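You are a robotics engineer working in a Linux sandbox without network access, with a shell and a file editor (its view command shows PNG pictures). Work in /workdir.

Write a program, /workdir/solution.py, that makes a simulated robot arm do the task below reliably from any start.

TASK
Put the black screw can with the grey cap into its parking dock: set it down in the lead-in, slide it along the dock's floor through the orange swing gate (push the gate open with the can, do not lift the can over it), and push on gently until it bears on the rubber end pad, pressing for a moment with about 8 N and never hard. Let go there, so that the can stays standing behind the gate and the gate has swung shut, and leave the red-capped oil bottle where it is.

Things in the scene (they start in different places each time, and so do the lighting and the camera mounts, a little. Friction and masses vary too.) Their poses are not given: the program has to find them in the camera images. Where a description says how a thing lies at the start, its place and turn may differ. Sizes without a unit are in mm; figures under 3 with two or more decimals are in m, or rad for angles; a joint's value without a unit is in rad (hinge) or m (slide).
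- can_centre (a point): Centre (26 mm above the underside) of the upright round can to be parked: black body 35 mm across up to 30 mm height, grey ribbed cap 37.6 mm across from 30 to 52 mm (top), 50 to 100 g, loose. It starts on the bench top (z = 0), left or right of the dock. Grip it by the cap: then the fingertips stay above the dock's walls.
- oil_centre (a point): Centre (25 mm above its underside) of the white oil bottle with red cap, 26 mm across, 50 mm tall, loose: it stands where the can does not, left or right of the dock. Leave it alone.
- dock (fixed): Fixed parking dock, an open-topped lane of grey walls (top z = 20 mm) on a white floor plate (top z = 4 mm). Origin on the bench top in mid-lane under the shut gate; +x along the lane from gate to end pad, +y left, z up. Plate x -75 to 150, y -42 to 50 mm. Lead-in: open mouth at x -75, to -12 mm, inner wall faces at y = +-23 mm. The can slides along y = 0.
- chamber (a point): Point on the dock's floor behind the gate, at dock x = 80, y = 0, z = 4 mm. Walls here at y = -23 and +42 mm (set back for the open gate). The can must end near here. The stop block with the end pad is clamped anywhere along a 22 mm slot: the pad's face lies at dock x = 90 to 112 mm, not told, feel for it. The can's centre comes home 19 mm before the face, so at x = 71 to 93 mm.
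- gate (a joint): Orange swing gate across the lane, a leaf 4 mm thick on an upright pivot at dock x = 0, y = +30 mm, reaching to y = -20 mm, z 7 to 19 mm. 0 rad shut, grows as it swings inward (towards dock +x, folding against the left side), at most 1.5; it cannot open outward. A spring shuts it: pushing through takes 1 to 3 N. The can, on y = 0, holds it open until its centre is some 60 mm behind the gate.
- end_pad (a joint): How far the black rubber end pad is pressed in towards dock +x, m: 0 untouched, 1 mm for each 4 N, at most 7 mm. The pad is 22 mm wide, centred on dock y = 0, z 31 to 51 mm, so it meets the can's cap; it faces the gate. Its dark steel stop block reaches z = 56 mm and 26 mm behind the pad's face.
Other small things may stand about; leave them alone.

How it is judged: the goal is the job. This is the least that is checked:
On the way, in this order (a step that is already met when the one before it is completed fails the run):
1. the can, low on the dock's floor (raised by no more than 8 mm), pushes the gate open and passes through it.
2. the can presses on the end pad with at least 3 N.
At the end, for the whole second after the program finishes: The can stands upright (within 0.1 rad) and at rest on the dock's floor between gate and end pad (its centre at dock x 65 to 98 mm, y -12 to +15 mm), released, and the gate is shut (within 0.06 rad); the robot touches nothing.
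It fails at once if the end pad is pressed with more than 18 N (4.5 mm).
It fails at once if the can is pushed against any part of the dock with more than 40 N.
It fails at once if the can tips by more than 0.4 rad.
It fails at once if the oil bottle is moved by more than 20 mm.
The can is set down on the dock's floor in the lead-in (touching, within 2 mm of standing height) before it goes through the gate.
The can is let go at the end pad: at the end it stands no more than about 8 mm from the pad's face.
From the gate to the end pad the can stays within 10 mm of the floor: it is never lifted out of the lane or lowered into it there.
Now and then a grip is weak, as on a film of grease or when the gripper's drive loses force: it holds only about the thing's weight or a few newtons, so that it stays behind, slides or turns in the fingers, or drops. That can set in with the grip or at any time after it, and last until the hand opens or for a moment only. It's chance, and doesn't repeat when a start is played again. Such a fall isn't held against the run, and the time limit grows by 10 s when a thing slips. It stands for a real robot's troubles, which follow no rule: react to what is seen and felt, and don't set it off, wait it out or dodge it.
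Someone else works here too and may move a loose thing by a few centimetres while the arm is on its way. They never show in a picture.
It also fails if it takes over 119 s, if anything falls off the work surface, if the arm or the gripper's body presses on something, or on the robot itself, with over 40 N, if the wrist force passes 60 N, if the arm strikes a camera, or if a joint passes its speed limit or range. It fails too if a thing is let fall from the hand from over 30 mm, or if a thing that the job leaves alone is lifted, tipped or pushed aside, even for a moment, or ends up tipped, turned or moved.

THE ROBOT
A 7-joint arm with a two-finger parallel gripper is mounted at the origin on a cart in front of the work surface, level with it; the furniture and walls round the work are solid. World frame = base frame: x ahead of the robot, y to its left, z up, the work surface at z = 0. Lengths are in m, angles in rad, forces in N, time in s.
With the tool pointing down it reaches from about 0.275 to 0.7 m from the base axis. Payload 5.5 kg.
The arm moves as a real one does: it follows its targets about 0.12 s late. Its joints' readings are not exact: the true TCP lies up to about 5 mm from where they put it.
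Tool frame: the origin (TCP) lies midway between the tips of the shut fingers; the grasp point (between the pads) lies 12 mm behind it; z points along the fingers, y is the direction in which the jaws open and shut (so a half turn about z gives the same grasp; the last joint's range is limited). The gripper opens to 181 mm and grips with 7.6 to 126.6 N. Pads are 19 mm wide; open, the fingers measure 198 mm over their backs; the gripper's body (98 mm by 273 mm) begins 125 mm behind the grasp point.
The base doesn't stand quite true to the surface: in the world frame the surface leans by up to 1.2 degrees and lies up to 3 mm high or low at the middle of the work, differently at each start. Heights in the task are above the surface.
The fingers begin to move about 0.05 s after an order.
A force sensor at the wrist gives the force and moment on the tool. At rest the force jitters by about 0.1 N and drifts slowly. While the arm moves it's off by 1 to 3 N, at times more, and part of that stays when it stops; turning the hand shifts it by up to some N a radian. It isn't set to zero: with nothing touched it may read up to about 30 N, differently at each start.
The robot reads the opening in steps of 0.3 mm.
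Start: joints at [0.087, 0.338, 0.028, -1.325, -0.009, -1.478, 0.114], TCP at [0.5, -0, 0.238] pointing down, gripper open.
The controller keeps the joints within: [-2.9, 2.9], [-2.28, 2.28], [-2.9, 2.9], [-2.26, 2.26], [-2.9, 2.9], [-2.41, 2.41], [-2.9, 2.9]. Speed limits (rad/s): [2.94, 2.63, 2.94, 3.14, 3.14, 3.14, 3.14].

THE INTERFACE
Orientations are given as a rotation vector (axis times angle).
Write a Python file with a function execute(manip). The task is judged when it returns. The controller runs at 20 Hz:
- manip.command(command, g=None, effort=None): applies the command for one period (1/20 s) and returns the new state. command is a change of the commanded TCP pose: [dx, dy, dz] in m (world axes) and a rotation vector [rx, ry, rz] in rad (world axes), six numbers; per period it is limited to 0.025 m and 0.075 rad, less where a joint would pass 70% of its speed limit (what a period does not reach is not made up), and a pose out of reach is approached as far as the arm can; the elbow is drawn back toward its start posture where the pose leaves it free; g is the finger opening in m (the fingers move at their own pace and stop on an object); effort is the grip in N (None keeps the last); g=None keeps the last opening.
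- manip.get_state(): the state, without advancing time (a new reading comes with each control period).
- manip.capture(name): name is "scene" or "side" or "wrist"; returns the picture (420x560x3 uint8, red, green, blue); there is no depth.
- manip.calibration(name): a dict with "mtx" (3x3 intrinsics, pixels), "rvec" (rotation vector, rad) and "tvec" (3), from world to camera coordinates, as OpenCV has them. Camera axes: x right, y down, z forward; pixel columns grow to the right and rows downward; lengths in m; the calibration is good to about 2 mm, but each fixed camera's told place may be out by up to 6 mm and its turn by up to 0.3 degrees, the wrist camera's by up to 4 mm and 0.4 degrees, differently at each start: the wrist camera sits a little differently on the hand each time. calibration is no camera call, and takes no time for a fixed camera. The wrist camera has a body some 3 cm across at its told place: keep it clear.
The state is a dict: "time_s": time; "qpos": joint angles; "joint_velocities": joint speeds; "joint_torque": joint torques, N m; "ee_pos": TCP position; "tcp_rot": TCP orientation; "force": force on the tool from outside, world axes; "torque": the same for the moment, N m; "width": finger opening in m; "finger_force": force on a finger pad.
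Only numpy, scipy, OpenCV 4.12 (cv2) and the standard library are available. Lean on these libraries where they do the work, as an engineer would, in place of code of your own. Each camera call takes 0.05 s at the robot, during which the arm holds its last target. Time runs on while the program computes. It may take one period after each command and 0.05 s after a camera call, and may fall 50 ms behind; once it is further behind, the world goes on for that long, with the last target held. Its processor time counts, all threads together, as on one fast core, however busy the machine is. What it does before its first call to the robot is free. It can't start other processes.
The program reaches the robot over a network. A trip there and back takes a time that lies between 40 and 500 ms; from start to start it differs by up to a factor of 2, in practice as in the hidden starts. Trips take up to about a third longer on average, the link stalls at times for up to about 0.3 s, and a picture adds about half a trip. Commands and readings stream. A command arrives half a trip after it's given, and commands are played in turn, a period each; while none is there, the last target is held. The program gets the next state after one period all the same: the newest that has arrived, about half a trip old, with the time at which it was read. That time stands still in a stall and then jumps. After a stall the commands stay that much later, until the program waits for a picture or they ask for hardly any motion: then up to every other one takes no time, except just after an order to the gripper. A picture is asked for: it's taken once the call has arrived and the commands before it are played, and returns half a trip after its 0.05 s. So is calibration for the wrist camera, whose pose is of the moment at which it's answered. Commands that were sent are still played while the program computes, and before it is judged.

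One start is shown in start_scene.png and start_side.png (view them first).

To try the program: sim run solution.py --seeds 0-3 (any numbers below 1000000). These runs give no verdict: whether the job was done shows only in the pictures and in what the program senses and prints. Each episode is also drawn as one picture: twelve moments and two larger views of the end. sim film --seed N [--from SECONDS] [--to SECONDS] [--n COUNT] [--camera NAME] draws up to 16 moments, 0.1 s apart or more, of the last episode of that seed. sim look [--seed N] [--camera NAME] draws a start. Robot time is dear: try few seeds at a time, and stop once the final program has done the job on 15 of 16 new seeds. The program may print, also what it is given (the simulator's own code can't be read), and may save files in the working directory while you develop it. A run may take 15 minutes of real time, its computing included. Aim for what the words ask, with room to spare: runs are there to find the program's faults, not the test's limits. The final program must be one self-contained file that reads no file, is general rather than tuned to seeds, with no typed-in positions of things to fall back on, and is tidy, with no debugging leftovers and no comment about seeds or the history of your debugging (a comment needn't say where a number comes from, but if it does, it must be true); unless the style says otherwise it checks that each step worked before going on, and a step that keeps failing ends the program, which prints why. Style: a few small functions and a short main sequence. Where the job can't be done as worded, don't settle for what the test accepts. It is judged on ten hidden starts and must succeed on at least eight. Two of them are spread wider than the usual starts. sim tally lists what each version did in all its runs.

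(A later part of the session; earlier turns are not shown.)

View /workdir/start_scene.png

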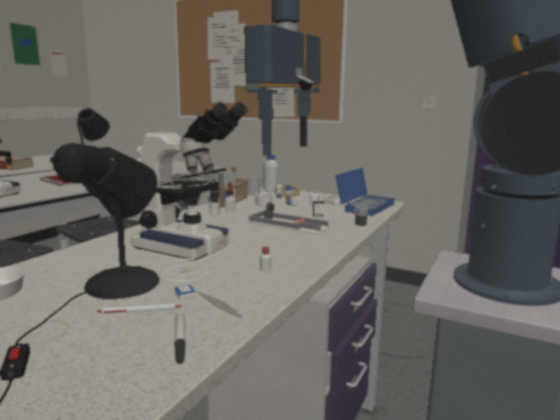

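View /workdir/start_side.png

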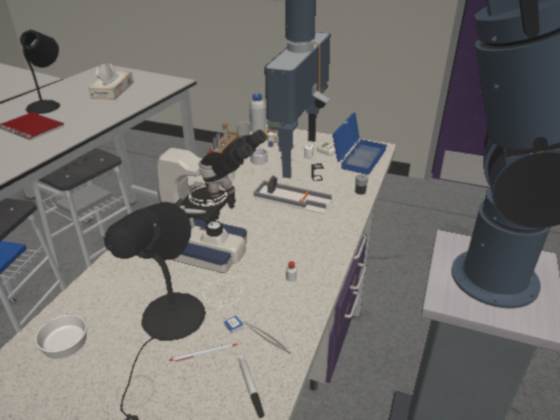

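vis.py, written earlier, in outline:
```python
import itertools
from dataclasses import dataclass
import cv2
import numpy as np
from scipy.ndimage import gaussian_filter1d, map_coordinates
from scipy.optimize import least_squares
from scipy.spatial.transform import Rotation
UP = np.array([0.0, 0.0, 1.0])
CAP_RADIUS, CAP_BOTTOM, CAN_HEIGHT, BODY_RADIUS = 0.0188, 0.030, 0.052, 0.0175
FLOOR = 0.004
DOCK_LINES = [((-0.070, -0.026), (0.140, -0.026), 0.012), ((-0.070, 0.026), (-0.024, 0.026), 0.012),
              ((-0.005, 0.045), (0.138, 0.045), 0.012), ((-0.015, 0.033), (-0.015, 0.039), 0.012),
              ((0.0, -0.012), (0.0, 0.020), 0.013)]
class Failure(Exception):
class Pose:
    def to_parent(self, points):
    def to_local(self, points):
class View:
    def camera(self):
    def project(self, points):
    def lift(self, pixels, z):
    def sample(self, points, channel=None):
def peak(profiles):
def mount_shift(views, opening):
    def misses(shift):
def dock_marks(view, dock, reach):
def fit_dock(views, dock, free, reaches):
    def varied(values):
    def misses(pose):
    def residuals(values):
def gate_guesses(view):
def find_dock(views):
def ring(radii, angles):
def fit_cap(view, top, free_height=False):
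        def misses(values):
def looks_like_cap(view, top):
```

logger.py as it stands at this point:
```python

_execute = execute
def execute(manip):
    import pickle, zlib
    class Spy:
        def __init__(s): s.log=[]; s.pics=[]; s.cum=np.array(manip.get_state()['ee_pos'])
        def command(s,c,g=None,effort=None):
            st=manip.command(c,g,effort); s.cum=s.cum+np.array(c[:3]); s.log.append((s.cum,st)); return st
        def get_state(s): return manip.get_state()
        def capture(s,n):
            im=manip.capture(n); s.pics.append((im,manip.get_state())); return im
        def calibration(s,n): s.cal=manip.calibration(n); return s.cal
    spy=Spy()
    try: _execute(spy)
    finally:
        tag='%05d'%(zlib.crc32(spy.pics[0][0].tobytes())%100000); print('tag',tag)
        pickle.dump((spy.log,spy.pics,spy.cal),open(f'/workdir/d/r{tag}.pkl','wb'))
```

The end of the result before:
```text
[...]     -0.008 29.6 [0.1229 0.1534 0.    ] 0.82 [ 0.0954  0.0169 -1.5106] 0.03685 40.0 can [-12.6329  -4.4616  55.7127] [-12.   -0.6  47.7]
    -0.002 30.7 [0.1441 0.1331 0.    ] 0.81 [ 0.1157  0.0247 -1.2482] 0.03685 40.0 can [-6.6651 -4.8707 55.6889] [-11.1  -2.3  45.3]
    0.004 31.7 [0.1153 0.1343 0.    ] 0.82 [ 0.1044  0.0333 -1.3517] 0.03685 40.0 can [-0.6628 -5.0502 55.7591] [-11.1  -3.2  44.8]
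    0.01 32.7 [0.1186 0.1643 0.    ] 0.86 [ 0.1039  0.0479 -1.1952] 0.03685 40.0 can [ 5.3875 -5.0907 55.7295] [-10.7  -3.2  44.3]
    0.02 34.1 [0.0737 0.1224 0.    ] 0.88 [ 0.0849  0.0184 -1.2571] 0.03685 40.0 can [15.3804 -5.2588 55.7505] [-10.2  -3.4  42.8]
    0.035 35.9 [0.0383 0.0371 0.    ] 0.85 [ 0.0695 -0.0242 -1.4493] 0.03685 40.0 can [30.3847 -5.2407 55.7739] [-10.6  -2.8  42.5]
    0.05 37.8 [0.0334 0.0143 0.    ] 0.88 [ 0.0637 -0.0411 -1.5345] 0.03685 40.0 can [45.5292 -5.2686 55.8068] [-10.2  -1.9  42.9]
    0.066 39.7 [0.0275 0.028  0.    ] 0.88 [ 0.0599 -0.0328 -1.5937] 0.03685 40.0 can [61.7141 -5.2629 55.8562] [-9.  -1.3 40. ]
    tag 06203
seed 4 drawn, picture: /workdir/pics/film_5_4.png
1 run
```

```bash
cd /workdir; cat > show.py <<'E'
import pickle,sys,numpy as np,cv2
np.set_printoptions(precision=2,suppress=True,linewidth=200)
log,pics,cal=pickle.load(open(f'd/r{sys.argv[1]}.pkl','rb'))
a,b,k=float(sys.argv[2]),float(sys.argv[3]),int(sys.argv[4])
for c,s in [x for x in log if a<=x[1]['time_s']<=b][::k]: print('%.2f'%s['time_s'],c*1e3,(s['ee_pos']-c)*1e3,s['force'],s['width'],round(s['finger_force'],1))
im=[p[0][:330,:,::-1] for p in pics][:12]; im+=[im[0]*0]*(12-len(im))
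cv2.imwrite('m1.png',np.vstack([np.hstack(im[i:i+3]) for i in (0,3,6,9)]))
E
python3 show.py 06203 20.5 28 2; python3 show.py 06203 39.7 42 2;echo;  python3 show.py 63769 27 30 1;python3 show.py 63769 46.7 50 2
```

View /workdir/m1.png

```text
20.50 [ 463.62 -146.59   51.19] [ 1.12  1.65 12.68] [-5.4  -0.28 -1.99] 0.03685 40.0
20.62 [ 463.58 -146.61   48.34] [ 3.7  -0.88 13.97] [-4.11 -0.87 -1.59] 0.03685 40.0
20.71 [ 463.54 -146.63   45.98] [ 3.07 -2.01 13.67] [-4.92 -1.   -1.8 ] 0.03685 40.0
20.81 [ 463.52 -146.64   44.28] [ 0.69 -2.45 11.24] [-5.6  -1.33 -2.03] 0.03685 40.0
20.91 [ 463.51 -146.65   43.4 ] [-0.06 -1.97  8.97] [-5.42 -0.72 -2.45] 0.03685 40.0
20.99 [ 463.51 -146.65   43.29] [ 0.37 -1.15  7.24] [-4.89 -0.27 -2.2 ] 0.03685 40.0
21.12 [ 463.51 -146.65   43.29] [ 0.47 -0.51  3.97] [-5.33 -0.28 -2.29] 0.03685 40.0
21.22 [ 463.51 -146.65   43.29] [ 0.23 -0.31  1.97] [-4.85 -0.58 -2.4 ] 0.03685 40.0
21.32 [ 463.51 -146.65   43.29] [ 0.14 -0.17  0.62] [-4.85 -0.65 -2.41] 0.03685 40.0
21.42 [ 463.51 -146.65   43.29] [ 0.23 -0.13  0.36] [-4.89 -0.47 -2.32] 0.03685 40.0
21.48 [ 463.51 -146.65   43.29] [ 0.27 -0.1   0.38] [-4.94 -0.33 -2.25] 0.03685 40.0
21.62 [ 463.51 -146.65   43.29] [ 0.32 -0.    0.36] [-5.03 -0.37 -2.19] 0.03685 40.0
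21.72 [ 463.51 -146.65   42.89] [0.41 0.09 0.8 ] [-5.01 -0.29 -2.21] 0.03685 40.0
21.77 [ 463.51 -146.65   42.49] [0.41 0.09 1.19] [-4.93 -0.31 -2.13] 0.03685 40.0
21.93 [ 463.51 -146.65   42.09] [0.44 0.17 1.61] [-5.05 -0.34 -2.04] 0.03685 40.0
22.02 [ 463.51 -146.65   41.69] [0.38 0.26 1.85] [-4.64 -0.06 -1.87] 0.03685 40.0
22.09 [ 463.51 -146.65   41.29] [0.23 0.43 1.9 ] [-4.78 -0.5  -2.16] 0.03685 40.0
22.21 [ 463.51 -146.65   40.89] [0.54 0.57 1.86] [-4.53 -0.26 -2.41] 0.03685 40.0
22.32 [ 463.51 -146.65   40.49] [0.46 0.06 1.97] [-4.81 -0.31 -2.26] 0.03685 40.0
22.43 [ 463.51 -146.65   40.09] [ 0.64 -0.12  2.22] [-4.79 -0.28 -2.16] 0.03685 40.0
22.50 [ 463.51 -146.65   39.69] [ 0.82 -0.12  2.46] [-4.82 -0.27 -2.26] 0.03685 40.0
22.57 [ 463.51 -146.65   39.29] [ 1.01 -0.19  2.7 ] [-4.84 -0.41 -2.32] 0.03685 40.0
22.73 [ 463.51 -146.65   38.89] [ 0.64 -0.11  2.28] [-4.95 -0.5  -2.22] 0.03685 40.0
22.82 [ 463.51 -146.65   38.49] [0.23 0.06 2.08] [-5.09 -0.43 -2.36] 0.03685 40.0
22.92 [ 463.51 -146.65   38.09] [0.29 0.07 2.13] [-4.68 -0.59 -2.34] 0.03685 40.0
22.99 [ 463.51 -146.65   37.69] [0.37 0.07 2.28] [-4.82 -0.5  -2.24] 0.03685 40.0
23.12 [ 463.51 -146.65   37.29] [0.33 0.08 2.15] [-5.   -0.63 -2.12] 0.03685 40.0
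23.23 [ 463.51 -146.65   36.89] [0.36 0.15 2.13] [-4.9  -0.54 -1.93] 0.03685 40.0
23.32 [ 463.51 -146.65   36.49] [0.33 0.2  2.1 ] [-5.1  -0.55 -2.14] 0.03685 40.0
23.43 [ 463.51 -146.65   36.09] [0.35 0.2  2.13] [-5.03 -0.65 -1.97] 0.03685 40.0
23.52 [ 463.51 -146.65   35.69] [0.34 0.2  2.17] [-4.91 -0.64 -2.09] 0.03685 40.0
23.61 [ 463.51 -146.65   35.29] [0.36 0.24 2.19] [-5.   -0.62 -2.38] 0.03685 40.0
23.73 [ 463.51 -146.65   34.89] [0.36 0.27 2.14] [-5.03 -0.74 -2.21] 0.03685 40.0
23.82 [ 463.51 -146.65   34.49] [0.35 0.33 2.11] [-4.95 -0.7  -2.07] 0.03685 40.0
23.90 [ 463.51 -146.65   34.09] [0.34 0.3  2.23] [-4.92 -0.54 -2.26] 0.03685 40.0
24.02 [ 463.51 -146.65   33.69] [0.37 0.34 2.14] [-5.02 -0.35 -2.13] 0.03685 40.0
24.12 [ 463.51 -146.65   33.29] [0.36 0.37 2.15] [-4.99 -0.54 -2.14] 0.03685 40.0
24.18 [ 463.51 -146.65   32.89] [0.34 0.35 2.34] [-5.07 -0.54 -2.14] 0.03685 40.0
24.29 [ 463.5  -146.65   32.85] [0.55 0.19 2.22] [-7.58  2.14 14.17] 0.03685 40.0
24.43 [ 463.45 -146.68   33.9 ] [ 1.02 -0.14  1.15] [-10.27   3.2   26.08] 0.03685 40.0
24.52 [ 463.4  -146.71   34.95] [ 1.34 -0.22  0.06] [-12.05   3.89  33.7 ] 0.03685 40.0
24.62 [ 463.39 -146.71   35.11] [ 1.68 -0.37 -0.13] [-13.94   4.59  43.24] 0.03685 40.0
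24.70 [ 463.39 -146.71   35.11] [ 1.84 -0.42 -0.15] [-14.77   4.63  47.45] 0.03685 40.0
24.81 [ 463.39 -146.71   35.11] [ 1.8  -0.47 -0.18] [-14.79   4.57  47.55] 0.03685 40.0
24.88 [ 463.39 -146.71   35.11] [ 1.82 -0.43 -0.17] [-14.84   4.52  47.42] 0.03685 40.0
25.02 [ 463.39 -146.71   35.11] [ 1.82 -0.45 -0.17] [-14.81   4.47  47.44] 0.03685 40.0
25.61 [ 463.43 -146.7    35.11] [ 1.71 -0.5  -0.15] [-11.31  10.27  45.59] 0.03685 40.0
25.70 [ 463.76 -146.62   35.1 ] [ 1.39 -0.62 -0.16] [-11.29  10.25  45.55] 0.03685 40.0
25.81 [ 464.41 -146.46   35.09] [ 0.74 -0.81 -0.13] [-11.39  10.28  45.66] 0.03685 40.0
25.89 [ 465.35 -146.23   35.08] [-0.19 -1.01 -0.11] [-11.3   10.28  45.63] 0.03685 40.0
25.98 [ 466.56 -145.94   35.06] [-1.42 -1.35 -0.1 ] [-11.4   10.27  45.7 ] 0.03685 40.0
26.11 [ 467.99 -145.59   35.03] [-2.82 -1.66 -0.06] [-11.33  10.29  45.68] 0.03685 40.0
26.20 [ 469.6  -145.19   35.01] [-4.41 -2.03 -0.04] [-10.72   9.24  44.71] 0.03685 40.0
26.31 [ 471.32 -144.77   34.98] [-6.11 -2.4  -0.01] [-10.96   1.35  40.55] 0.03685 40.0
26.41 [ 473.1  -144.33   34.95] [-7.79 -2.87  0.01] [-14.17  -0.47  47.07] 0.03685 40.0
26.50 [ 474.89 -143.9    34.92] [-8.61 -3.25  0.03] [-16.53  -1.52  46.99] 0.03685 40.0
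26.61 [ 476.61 -143.48   34.9 ] [-8.49 -3.31  0.02] [-15.43  -1.63  46.58] 0.03685 40.0
26.69 [ 478.22 -143.08   34.87] [-8.69 -3.65  0.03] [-15.82  -1.15  46.97] 0.03685 40.0
26.80 [ 479.65 -142.73   34.85] [-8.26 -3.8   0.01] [-15.51  -1.19  45.74] 0.03685 40.0
26.91 [ 480.85 -142.44   34.83] [-7.73 -3.89 -0.01] [-15.82  -1.61  45.96] 0.03685 40.0
27.01 [ 481.8  -142.21   34.82] [-7.05 -3.88  0.01] [-15.74  -1.6   45.8 ] 0.03685 40.0
27.11 [ 482.45 -142.05   34.8 ] [-6.18 -3.83 -0.01] [-15.71  -1.57  45.72] 0.03685 40.0
27.18 [ 482.78 -141.97   34.8 ] [-5.55 -3.77  0.01] [-15.61  -1.29  45.82] 0.03685 40.0
27.78 [ 482.96 -141.92   34.8 ] [-2.38 -3.45 -0.07] [-15.74  -0.98  46.19] 0.03685 40.0
27.88 [ 484.02 -141.66   34.78] [-3.41 -3.72 -0.04] [-15.71  -0.98  46.16] 0.03685 40.0
27.98 [ 485.73 -141.25   34.75] [-5.12 -4.11  0.  ] [-15.78  -0.93  46.03] 0.03685 40.0
39.74 [ 566.34 -121.52   33.47] [-2.89 -6.21  0.1 ] [-13.95  -1.76  37.77] 0.03685 40.0
39.84 [ 566.34 -121.52   33.47] [-2.86 -6.21  0.12] [-13.9   -1.67  37.74] 0.03685 40.0
39.93 [ 566.34 -121.52   33.47] [-2.86 -6.13  0.1 ] [-13.92  -1.68  37.87] 0.03685 40.0
40.04 [ 566.34 -121.52   33.47] [-2.87 -6.21  0.12] [-13.94  -1.67  37.86] 0.03685 40.0
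40.12 [ 566.34 -121.52   33.47] [-2.89 -6.19  0.09] [-14.    -1.77  37.81] 0.03685 40.0
40.19 [ 566.34 -121.52   33.47] [-2.87 -6.2   0.11] [-13.97  -1.81  37.76] 0.03685 40.0
40.29 [ 566.34 -121.52   33.47] [-2.74 -6.13  0.08] [-12.69  -4.78  39.2 ] 0.03685 40.0
40.44 [ 566.34 -121.52   33.47] [-2.67 -6.03  0.09] [-12.96  -5.75  41.51] 0.03685 40.0
40.54 [ 566.34 -121.52   33.47] [-2.64 -6.03  0.09] [-13.75  -6.35  43.05] 0.03685 40.0
40.63 [ 566.34 -121.52   33.47] [-2.59 -5.97  0.09] [-12.99  -7.06  43.96] 0.03685 40.0
40.75 [ 566.34 -121.52   33.47] [-2.57 -5.96  0.05] [-13.45  -8.23  45.73] 0.03685 40.0
40.79 [ 566.34 -121.52   33.47] [-2.52 -5.93  0.08] [-13.27  -8.22  46.46] 0.03685 40.0
40.95 [ 566.34 -121.52   33.47] [-2.4  -5.67  0.05] [-11.31  -9.42  46.73] 0.03685 40.0
41.05 [ 566.34 -121.52   33.47] [-2.36 -5.63  0.03] [-11.76  -9.77  48.23] 0.03685 40.0
41.12 [ 566.34 -121.52   33.47] [-2.38 -5.63  0.02] [-12.41 -10.11  49.34] 0.03685 40.0
41.24 [ 566.34 -121.52   33.47] [-2.33 -5.62  0.03] [-13.06 -10.81  51.27] 0.03685 40.0
41.33 [ 566.34 -121.52   33.47] [-2.28 -5.54  0.02] [-12.17 -10.55  50.76] 0.03685 40.0
41.45 [ 566.34 -121.52   33.47] [-2.26 -5.53  0.02] [-13.53 -11.85  53.86] 0.03685 40.0
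41.55 [ 566.34 -121.52   33.47] [-2.12 -5.38  0.03] [-11.94 -12.17  53.45] 0.03685 40.0
41.64 [ 566.34 -121.52   33.47] [-2.06 -5.23  0.03] [-11.52 -13.41  53.93] 0.03685 40.0
41.73 [ 566.34 -121.52   33.47] [-2.07 -5.21  0.02] [-11.3  -12.25  54.19] 0.03685 40.0

27.02 [ 550.56 -109.25   28.47] [ 0.28 -0.1   2.88] [ 0.57 -3.89 -2.59] 0.03685 40.0
27.02 [ 550.56 -109.25   28.27] [ 0.28 -0.1   3.08] [ 0.57 -3.89 -2.59] 0.03685 40.0
27.07 [ 550.56 -109.25   28.07] [ 0.32 -0.03  3.07] [ 0.62 -3.94 -2.58] 0.03685 40.0
27.12 [ 550.56 -109.25   27.87] [ 0.3  -0.06  3.07] [ 0.55 -4.25 -2.43] 0.03685 40.0
27.23 [ 550.56 -109.25   27.67] [ 0.28 -0.06  2.89] [ 0.6  -4.17 -2.73] 0.03685 40.0
27.27 [ 550.56 -109.25   27.47] [ 0.29 -0.07  2.94] [ 0.72 -4.02 -2.67] 0.03685 40.0
27.32 [ 550.56 -109.25   27.27] [ 0.34 -0.04  2.98] [ 0.6  -4.1  -2.64] 0.03685 40.0
27.38 [ 550.56 -109.25   27.07] [ 0.31 -0.07  2.98] [ 0.48 -3.98 -2.64] 0.03685 40.0
27.42 [ 550.56 -109.25   26.87] [ 0.28 -0.04  3.  ] [ 0.58 -3.95 -2.62] 0.03685 40.0
27.47 [ 550.56 -109.25   26.67] [ 0.32 -0.07  3.02] [ 0.42 -4.07 -2.76] 0.03685 40.0
27.52 [ 550.56 -109.25   26.47] [ 0.28 -0.08  2.99] [ 0.48 -4.15 -2.54] 0.03685 40.0
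27.57 [ 550.56 -109.25   26.27] [ 0.3  -0.06  2.98] [ 0.52 -3.96 -2.57] 0.03685 40.0
27.62 [ 550.56 -109.25   26.07] [ 0.27 -0.07  2.96] [ 0.55 -4.03 -2.49] 0.03685 40.0
27.68 [ 550.56 -109.25   25.87] [ 0.32 -0.05  2.96] [ 0.63 -4.17 -2.42] 0.03685 40.0
27.68 [ 550.56 -109.25   25.67] [ 0.32 -0.05  3.16] [ 0.63 -4.17 -2.42] 0.03685 40.0
27.72 [ 550.56 -109.25   25.47] [ 0.3  -0.07  3.22] [ 0.51 -3.92 -2.5 ] 0.03685 40.0
27.77 [ 550.56 -109.25   25.27] [ 0.3  -0.01  3.18] [ 0.42 -3.94 -2.42] 0.03685 40.0
27.88 [ 550.56 -109.25   25.07] [ 0.29 -0.03  2.93] [ 0.67 -3.88 -2.47] 0.03685 40.0
27.93 [ 550.56 -109.25   24.87] [ 0.34 -0.03  2.92] [ 0.6 -3.8 -2.5] 0.03685 40.0
27.98 [ 550.56 -109.25   24.67] [ 0.3  -0.04  2.93] [ 0.61 -3.87 -2.52] 0.03685 40.0
28.03 [ 550.56 -109.25   24.47] [ 0.3  -0.05  2.96] [ 0.7  -3.84 -2.43] 0.03685 40.0
28.07 [ 550.56 -109.25   24.27] [ 0.32 -0.07  2.96] [ 0.79 -3.96 -2.47] 0.03685 40.0
28.12 [ 550.56 -109.25   24.07] [ 0.34 -0.09  2.98] [ 0.8  -3.93 -2.42] 0.03685 40.0
28.18 [ 550.56 -109.25   23.87] [ 0.29 -0.06  2.96] [ 0.72 -3.97 -2.57] 0.03685 40.0
28.19 [ 550.56 -109.25   23.67] [ 0.33 -0.04  3.11] [ 0.72 -3.85 -2.59] 0.03685 40.0
28.19 [ 550.56 -109.25   23.47] [ 0.33 -0.04  3.31] [ 0.72 -3.85 -2.59] 0.03685 40.0
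28.23 [ 550.56 -109.25   23.27] [ 0.34 -0.02  3.34] [ 0.87 -4.02 -2.65] 0.03685 40.0
28.28 [ 550.56 -109.25   23.07] [ 0.34 -0.01  3.35] [ 0.82 -4.13 -2.54] 0.03685 40.0
28.43 [ 550.56 -109.25   22.87] [ 0.43 -0.03  3.39] [-1.38 -2.73  9.73] 0.03685 40.0
28.47 [ 550.52 -109.25   23.1 ] [ 0.57 -0.08  3.15] [-1.32 -3.67  9.23] 0.03685 40.0
28.52 [ 550.44 -109.24   23.72] [ 0.9  -0.08  2.52] [-1.12 -3.92  8.67] 0.03685 40.0
28.57 [ 550.31 -109.24   24.58] [ 1.24 -0.12  1.65] [-2.52 -3.24 15.04] 0.03685 40.0
28.63 [ 550.19 -109.23   25.43] [ 1.3  -0.15  0.73] [-2.77 -2.12 26.14] 0.03685 40.0
28.68 [ 550.1  -109.22   26.05] [ 1.45 -0.16  0.09] [-4.89 -1.53 28.59] 0.03685 40.0
28.72 [ 550.07 -109.22   26.28] [ 1.52 -0.14 -0.12] [-5.4  -1.58 29.65] 0.03685 40.0
28.75 [ 550.07 -109.22   26.28] [ 1.5  -0.18 -0.15] [-6.12 -1.26 32.33] 0.03685 40.0
28.80 [ 550.07 -109.22   26.28] [ 1.55 -0.16 -0.16] [-7.25 -0.76 36.73] 0.03685 40.0
28.88 [ 550.07 -109.22   26.28] [ 1.57 -0.18 -0.21] [-8.99 -0.13 42.92] 0.03685 40.0
28.93 [ 550.07 -109.22   26.28] [ 1.56 -0.2  -0.21] [-9.98  0.33 46.52] 0.03685 40.0
28.98 [ 550.07 -109.22   26.28] [ 1.76 -0.33 -0.23] [-7.77  1.03 45.96] 0.03685 40.0
29.02 [ 550.07 -109.22   26.28] [ 2.11 -0.49 -0.24] [-8.16  0.96 48.46] 0.03685 40.0
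29.07 [ 550.07 -109.22   26.28] [ 2.14 -0.47 -0.25] [-8.35  1.07 48.33] 0.03685 40.0
29.11 [ 550.07 -109.22   26.28] [ 2.1  -0.48 -0.23] [-8.3   1.14 48.29] 0.03685 40.0
29.16 [ 550.07 -109.22   26.28] [ 2.12 -0.51 -0.25] [-8.24  1.18 48.23] 0.03685 40.0
29.21 [ 550.07 -109.22   26.28] [ 2.17 -0.49 -0.22] [-8.24  1.12 48.29] 0.03685 40.0
30.00 [ 550.11 -109.23   26.28] [ 2.1  -0.45 -0.24] [-8.26  1.15 48.22] 0.03685 40.0
46.73 [ 651.81 -138.83   23.34] [-1.3  -0.95  0.85] [-9.78 -1.37 51.39] 0.03685 40.0
46.83 [ 651.81 -138.83   23.34] [-1.3  -0.95  0.85] [-9.72 -1.19 51.48] 0.03685 40.0
46.92 [ 651.81 -138.83   23.34] [-1.31 -1.01  0.87] [-9.58 -1.3  51.52] 0.03685 40.0
47.02 [ 651.81 -138.83   23.34] [-1.3  -1.    0.87] [-9.71 -1.18 51.45] 0.03685 40.0
47.12 [ 651.81 -138.83   23.34] [-1.28 -0.97  0.86] [-9.75 -1.31 51.46] 0.03685 40.0
47.22 [ 651.81 -138.83   23.34] [-1.27 -0.99  0.9 ] [-9.76 -1.27 51.48] 0.03685 40.0
47.33 [ 651.81 -138.83   23.34] [-1.28 -0.97  0.9 ] [-9.71 -1.29 51.51] 0.03685 40.0
47.42 [ 651.81 -138.83   23.34] [-1.28 -1.    0.91] [-9.78 -1.29 51.46] 0.03685 40.0
47.48 [ 651.81 -138.83   23.34] [-1.22 -0.97  0.94] [-9.77 -1.28 51.33] 0.03685 40.0
47.62 [ 651.81 -138.83   23.34] [-1.28 -0.97  0.88] [-9.88 -1.57 51.57] 0.03685 40.0
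47.75 [ 651.81 -138.83   23.34] [-1.16 -1.01  0.85] [-10.19  -1.42  53.44] 0.03685 40.0
47.82 [ 651.81 -138.83   23.34] [-1.16 -1.06  0.87] [-10.42  -0.85  54.6 ] 0.03685 40.0
```

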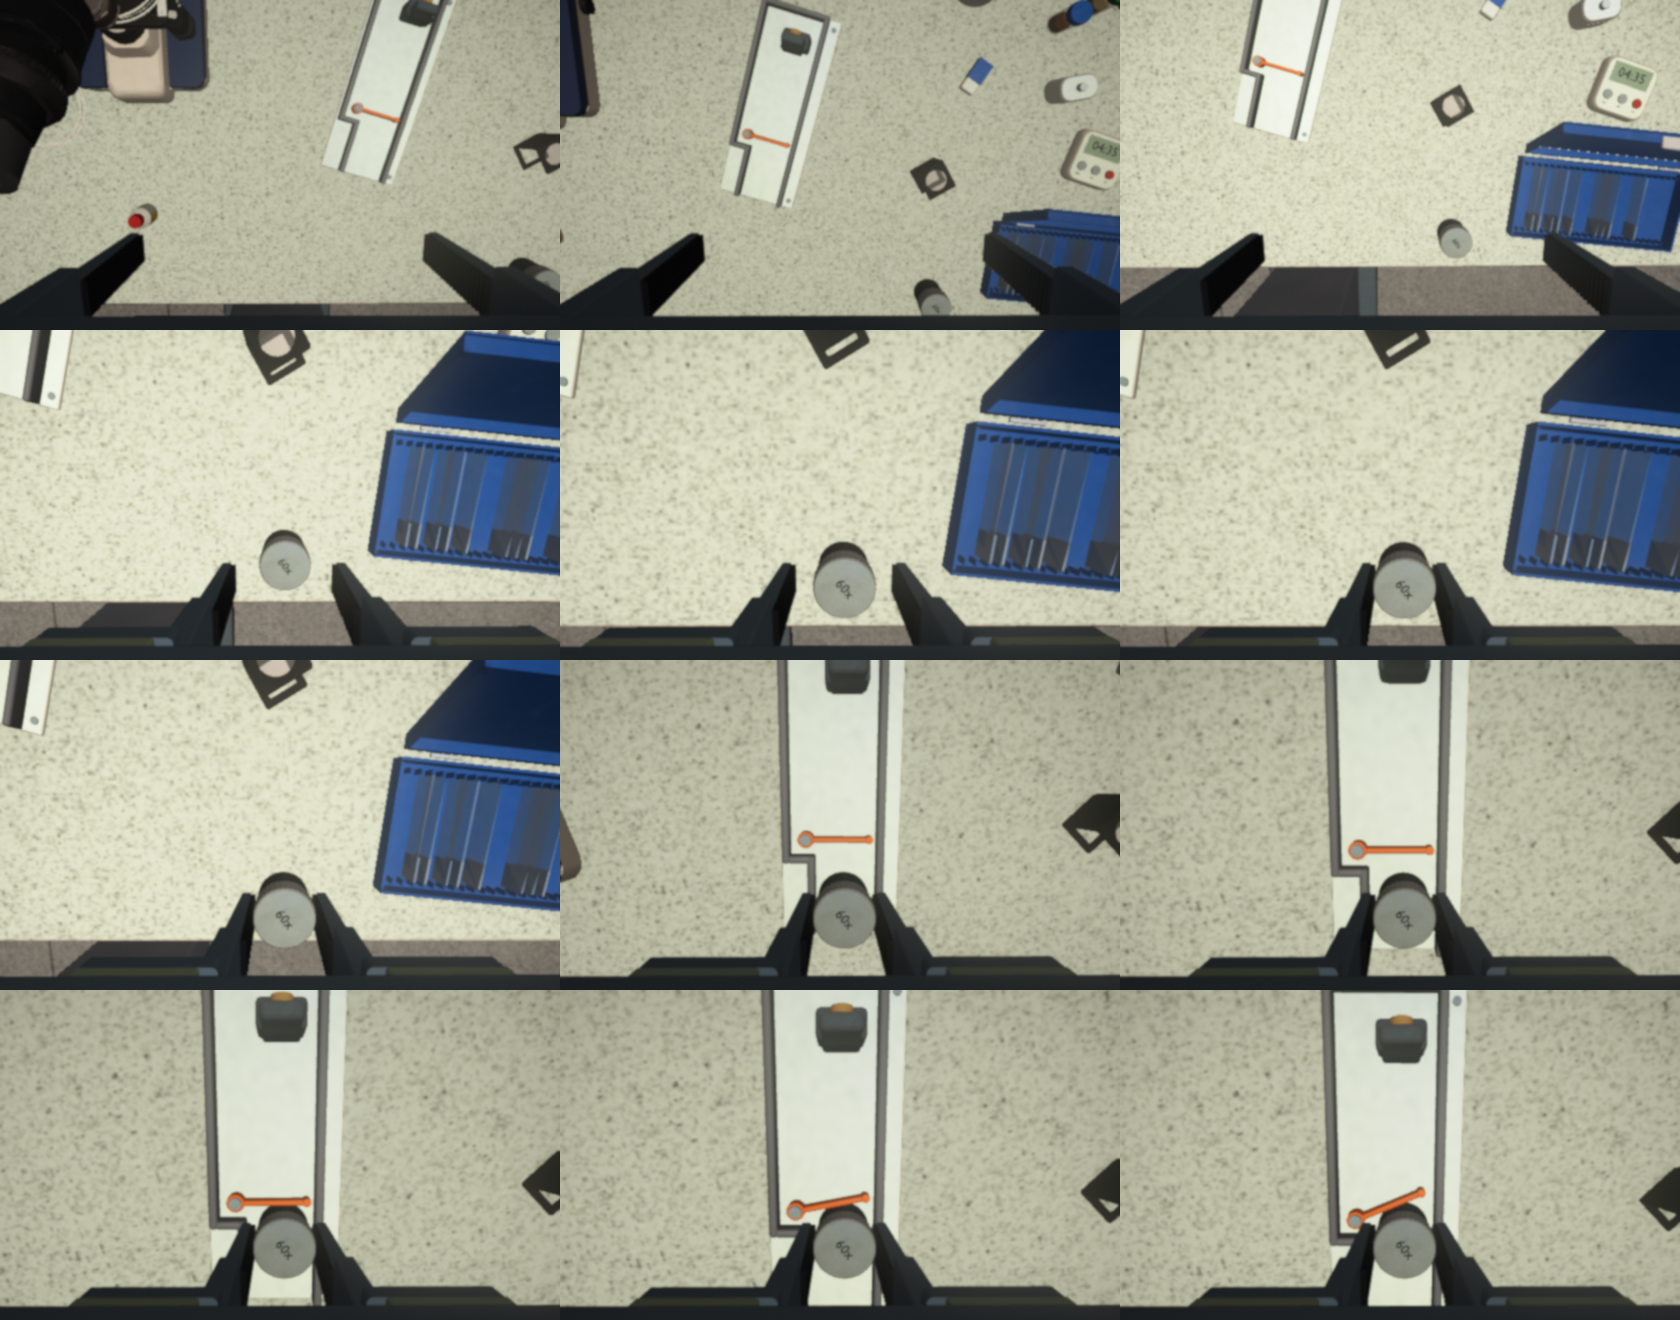

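```bash
cd /workdir; cat > t6.py <<'E'
import vis,pickle,sys
from vis import *
np.set_printoptions(precision=2,suppress=True,linewidth=200)
def load(tag):
    log,pics,cal=pickle.load(open(f'd/r{tag}.pkl','rb'))
    tp=lambda s:Pose(s['ee_pos'],Rotation.from_rotvec(s['tcp_rot']))
    t=tp(pics[0][1]); Rc=Rotation.from_rotvec(cal['rvec']).inv(); m=Pose(t.to_local(-Rc.apply(cal['tvec'])),t.rot.inv()*Rc)
    V=[View(i,cal['mtx'],tp(s),m) for i,s in pics]
    m.pos=m.pos+mount_shift(V[:2],.1809)
    return V,log
if __name__=='__main__':
  for tag,h in(('63769',7),('06203',6)):
    V,log=load(tag); d0=find_dock(V[:2])
    for i in [0,1]+list(range(h,h+4)):
        d,n=fit_dock([V[i]],d0,[0,1,2,4,5],(.014,.011,.011))
        print(i,n,d.to_parent([-.04,0,0])*1e3,d.rot.as_euler('xyz',degrees=True),V[i].tool.pos*1e3)
        p,nn,seen=dock_marks(V[i],d,.011); L=d.to_local(V[i].lift(seen,d.pos[2]+.012))
        e=((L-p)*nn).sum(1)*1e3
        print('     ',[ (np.median(e[m]).round(2),m.sum()) for m in((p[:,1]==-.026)&(p[:,0]<0),(p[:,1]==-.026)&(p[:,0]>0),p[:,1]==.026,p[:,1]==.045,p[:,0]==-.015,p[:,0]==0) if m.any()])
E
python3 t6.py | sed 's/np.float64//g;s/np.int64//g'
```

```text
0 96 [ 547.64 -106.59   -2.04] [  0.43   0.27 -15.94] [499.7    0.07 238.04]
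      [((-0.08), (17)), ((0.18), (28)), ((-0.02), (13)), ((-0.03), (27)), ((-0.02), (2)), ((-0.11), (10))]
1 113 [ 548.61 -107.67   -1.  ] [  0.43   0.25 -16.13] [ 529.97 -199.94  238.48]
      [((-0.01), (18)), ((-0.03), (36)), ((0.04), (13)), ((-0.03), (34)), ((0.02), (2)), ((0.1), (10))]
7 84 [ 547.39 -108.7     1.05] [  0.43   1.5  -16.31] [ 551.14 -107.97   61.94]
      [((-0.05), (14)), ((0.22), (28)), ((1.64), (9)), ((-0.21), (30)), ((0.06), (3)), ((0.12), (10))]
8 77 [ 547.32 -107.83   -0.78] [  0.43   0.57 -16.1 ] [ 552.23 -109.72   26.08]
      [((0.01), (10)), ((0.11), (28)), ((-1.64), (3)), ((-0.02), (28)), ((-0.09), (2)), ((0.19), (10))]
9 69 [ 547.57 -107.85   -0.32] [  0.43   0.87 -16.11] [ 566.76 -115.58   25.75]
      [((-2.46), (7)), ((0.15), (28)), ((-3.62), (1)), ((-0.11), (32)), ((0.02), (3)), ((1.07), (10))]
10 66 [ 550.42 -108.69    0.46] [  0.43   1.25 -16.07] [ 572.59 -117.26   25.64]
      [((-1.83), (8)), ((0.22), (29)), ((-0.23), (34)), ((2.5), (2)), ((-0.43), (4))]
0 102 [ 458.22 -144.49    1.31] [ 0.34  0.14 13.57] [499.7    0.06 238.03]
      [((-0.07), (18)), ((0.06), (32)), ((0.0), (13)), ((-0.04), (35)), ((-0.15), (2)), ((0.28), (10))]
1 115 [ 458.95 -145.67    2.62] [ 0.34  0.05 13.43] [ 530.02 -199.97  238.51]
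      [((-0.02), (18)), ((-0.02), (36)), ((0.05), (13)), ((0.05), (36)), ((0.18), (3)), ((0.2), (10))]
6 84 [ 457.68 -147.66    6.25] [ 0.33  1.43 13.37] [ 462.78 -144.77   65.48]
      [((-0.77), (11)), ((0.25), (29)), ((0.84), (7)), ((-0.24), (35)), ((-0.16), (2)), ((-0.12), (10))]
7 83 [ 457.71 -148.      4.74] [ 0.34  0.74 13.44] [ 465.16 -147.24   34.95]
      [((-0.37), (10)), ((0.14), (30)), ((-0.73), (7)), ((-0.09), (35)), ((-0.11), (2)), ((-0.13), (10))]
8 77 [ 458.02 -148.11    6.12] [ 0.34  1.46 13.57] [ 480.59 -145.4    34.73]
      [((-2.81), (8)), ((0.28), (29)), ((-1.36), (5)), ((-0.2), (35)), ((-0.03), (2)), ((-0.03), (10))]
9 69 [ 459.52 -147.75    5.06] [ 0.34  0.91 13.56] [ 485.86 -144.96   34.65]
      [((-3.34), (7)), ((0.19), (29)), ((-0.87), (3)), ((-0.13), (34)), ((0.83), (2)), ((-0.21), (5))]
```

```bash
cd /workdir; cat > t7.py <<'E'
from t6 import *
full=list(vis.DOCK_LINES)
for tag,h in(('63769',7),('06203',6)):
    vis.DOCK_LINES[:]=full
    V,log=load(tag); d0=find_dock(V[:2])
    vis.DOCK_LINES[:]=[((-0.005, -0.026), (0.140, -0.026), 0.012),full[2],full[3],full[4]]
    for i in [0,1]+list(range(h,h+3)):
        d,n=fit_dock([V[i]],d0,[0,1,2,4,5],(.014,.011,.011))
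        print(i,n,d.to_parent([-.04,0,0])*1e3,d.to_parent([.06,0,0])*1e3,d.rot.as_euler('xyz',degrees=True),V[i].tool.pos*1e3)
    i=h
    print(V[i].sample(d.to_parent(np.array([[.04,y,.012] for y in np.arange(.053,.037,-.001)])),2).round().astype(int))
    print(V[i].sample(d.to_parent(np.array([[.04,y,.012] for y in np.arange(-.018,-.034,-.001)])),2).round().astype(int))
    # cap: radius-based height against stereo
    k=h-5
    tops=[]
    c=find_cap(V[k],np.array([.5,V[k].tool.pos[1],.05]),.33)
    for j in (k,k+1,k+2,k+3):
        c=find_cap(V[j],c,.06); t=fit_cap(V[j],c,True)[0]; print('cap',j,t*1e3); tops.append((V[j],V[j].project(t)))
    r=least_squares(lambda p:np.concatenate([v.project(p)-uv for v,uv in tops[:3]]),c); print('stereo',r.x*1e3,r.fun)
cv2.imwrite('m1.png',cv2.resize(np.hstack([V[j].image[170:310,220:350,::-1] for j in (3,5,6)]),None,fx=4.5,fy=4.5,interpolation=cv2.INTER_CUBIC))
E
python3 t7.py
```

View /workdir/m1.png

```text
0 70 [ 547.69 -106.65   -2.41] [ 643.85 -134.09   -2.58] [  0.43   0.1  -15.93] [499.7    0.07 238.04]
1 85 [ 548.62 -107.63   -0.87] [ 644.67 -135.45   -1.38] [  0.43   0.29 -16.15] [ 529.97 -199.94  238.48]
7 72 [ 547.38 -108.78   -0.79] [ 643.37 -136.8    -1.76] [  0.43   0.56 -16.27] [ 551.14 -107.97   61.94]
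8 71 [ 547.34 -107.74   -0.69] [ 643.39 -135.55   -1.74] [  0.43   0.6  -16.15] [ 552.23 -109.72   26.08]
9 70 [ 547.54 -107.7    -0.75] [ 643.57 -135.56   -1.89] [  0.43   0.65 -16.18] [ 566.76 -115.58   25.75]
[159 159 158 154 150 133 107 103 109 111 104  90  95 149 200 210]
[215 216 217 217 213 194 137  95 101 112 116 116 127 169 206 216 216]
cap 2 [ 391.21 -314.73   43.32]
cap 3 [ 390.39 -315.01   46.  ]
cap 4 [ 389.7  -315.67   47.97]
cap 5 [ 389.46 -314.97   47.11]
stereo [ 389.91 -315.28   46.01] [ 0.77  1.77  0.36  0.64 -0.7  -1.43]
0 76 [ 458.21 -144.6     1.17] [ 555.41 -121.06    0.94] [ 0.34  0.13 13.61] [499.7    0.06 238.03]
1 85 [ 458.98 -145.73    2.7 ] [ 556.24 -122.47    2.58] [ 0.34  0.07 13.45] [ 530.02 -199.97  238.51]
6 77 [ 458.11 -147.59    3.9 ] [ 555.4  -124.46    3.3 ] [ 0.34  0.34 13.38] [ 462.78 -144.77   65.48]
7 78 [ 457.79 -147.82    4.08] [ 555.08 -124.71    3.39] [ 0.34  0.39 13.37] [ 465.16 -147.24   34.95]
8 76 [ 458.12 -147.66    4.38] [ 555.41 -124.54    3.35] [ 0.34  0.59 13.37] [ 480.59 -145.4    34.73]
[200 204 208 204 174 143 142 148 143 120  93 112 172 206 214 216]
[215 215 215 206 172 116 101 128 143 145 139 149 187 213 218 219 219]
cap 1 [494.49  80.    43.81]
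cap 2 [495.57  74.21  49.67]
cap 3 [495.37  73.79  49.  ]
cap 4 [495.7   74.09  48.53]
stereo [495.57  74.14  52.73] [ 0.43  0.99  0.21 -0.23 -0.4  -0.34]
```

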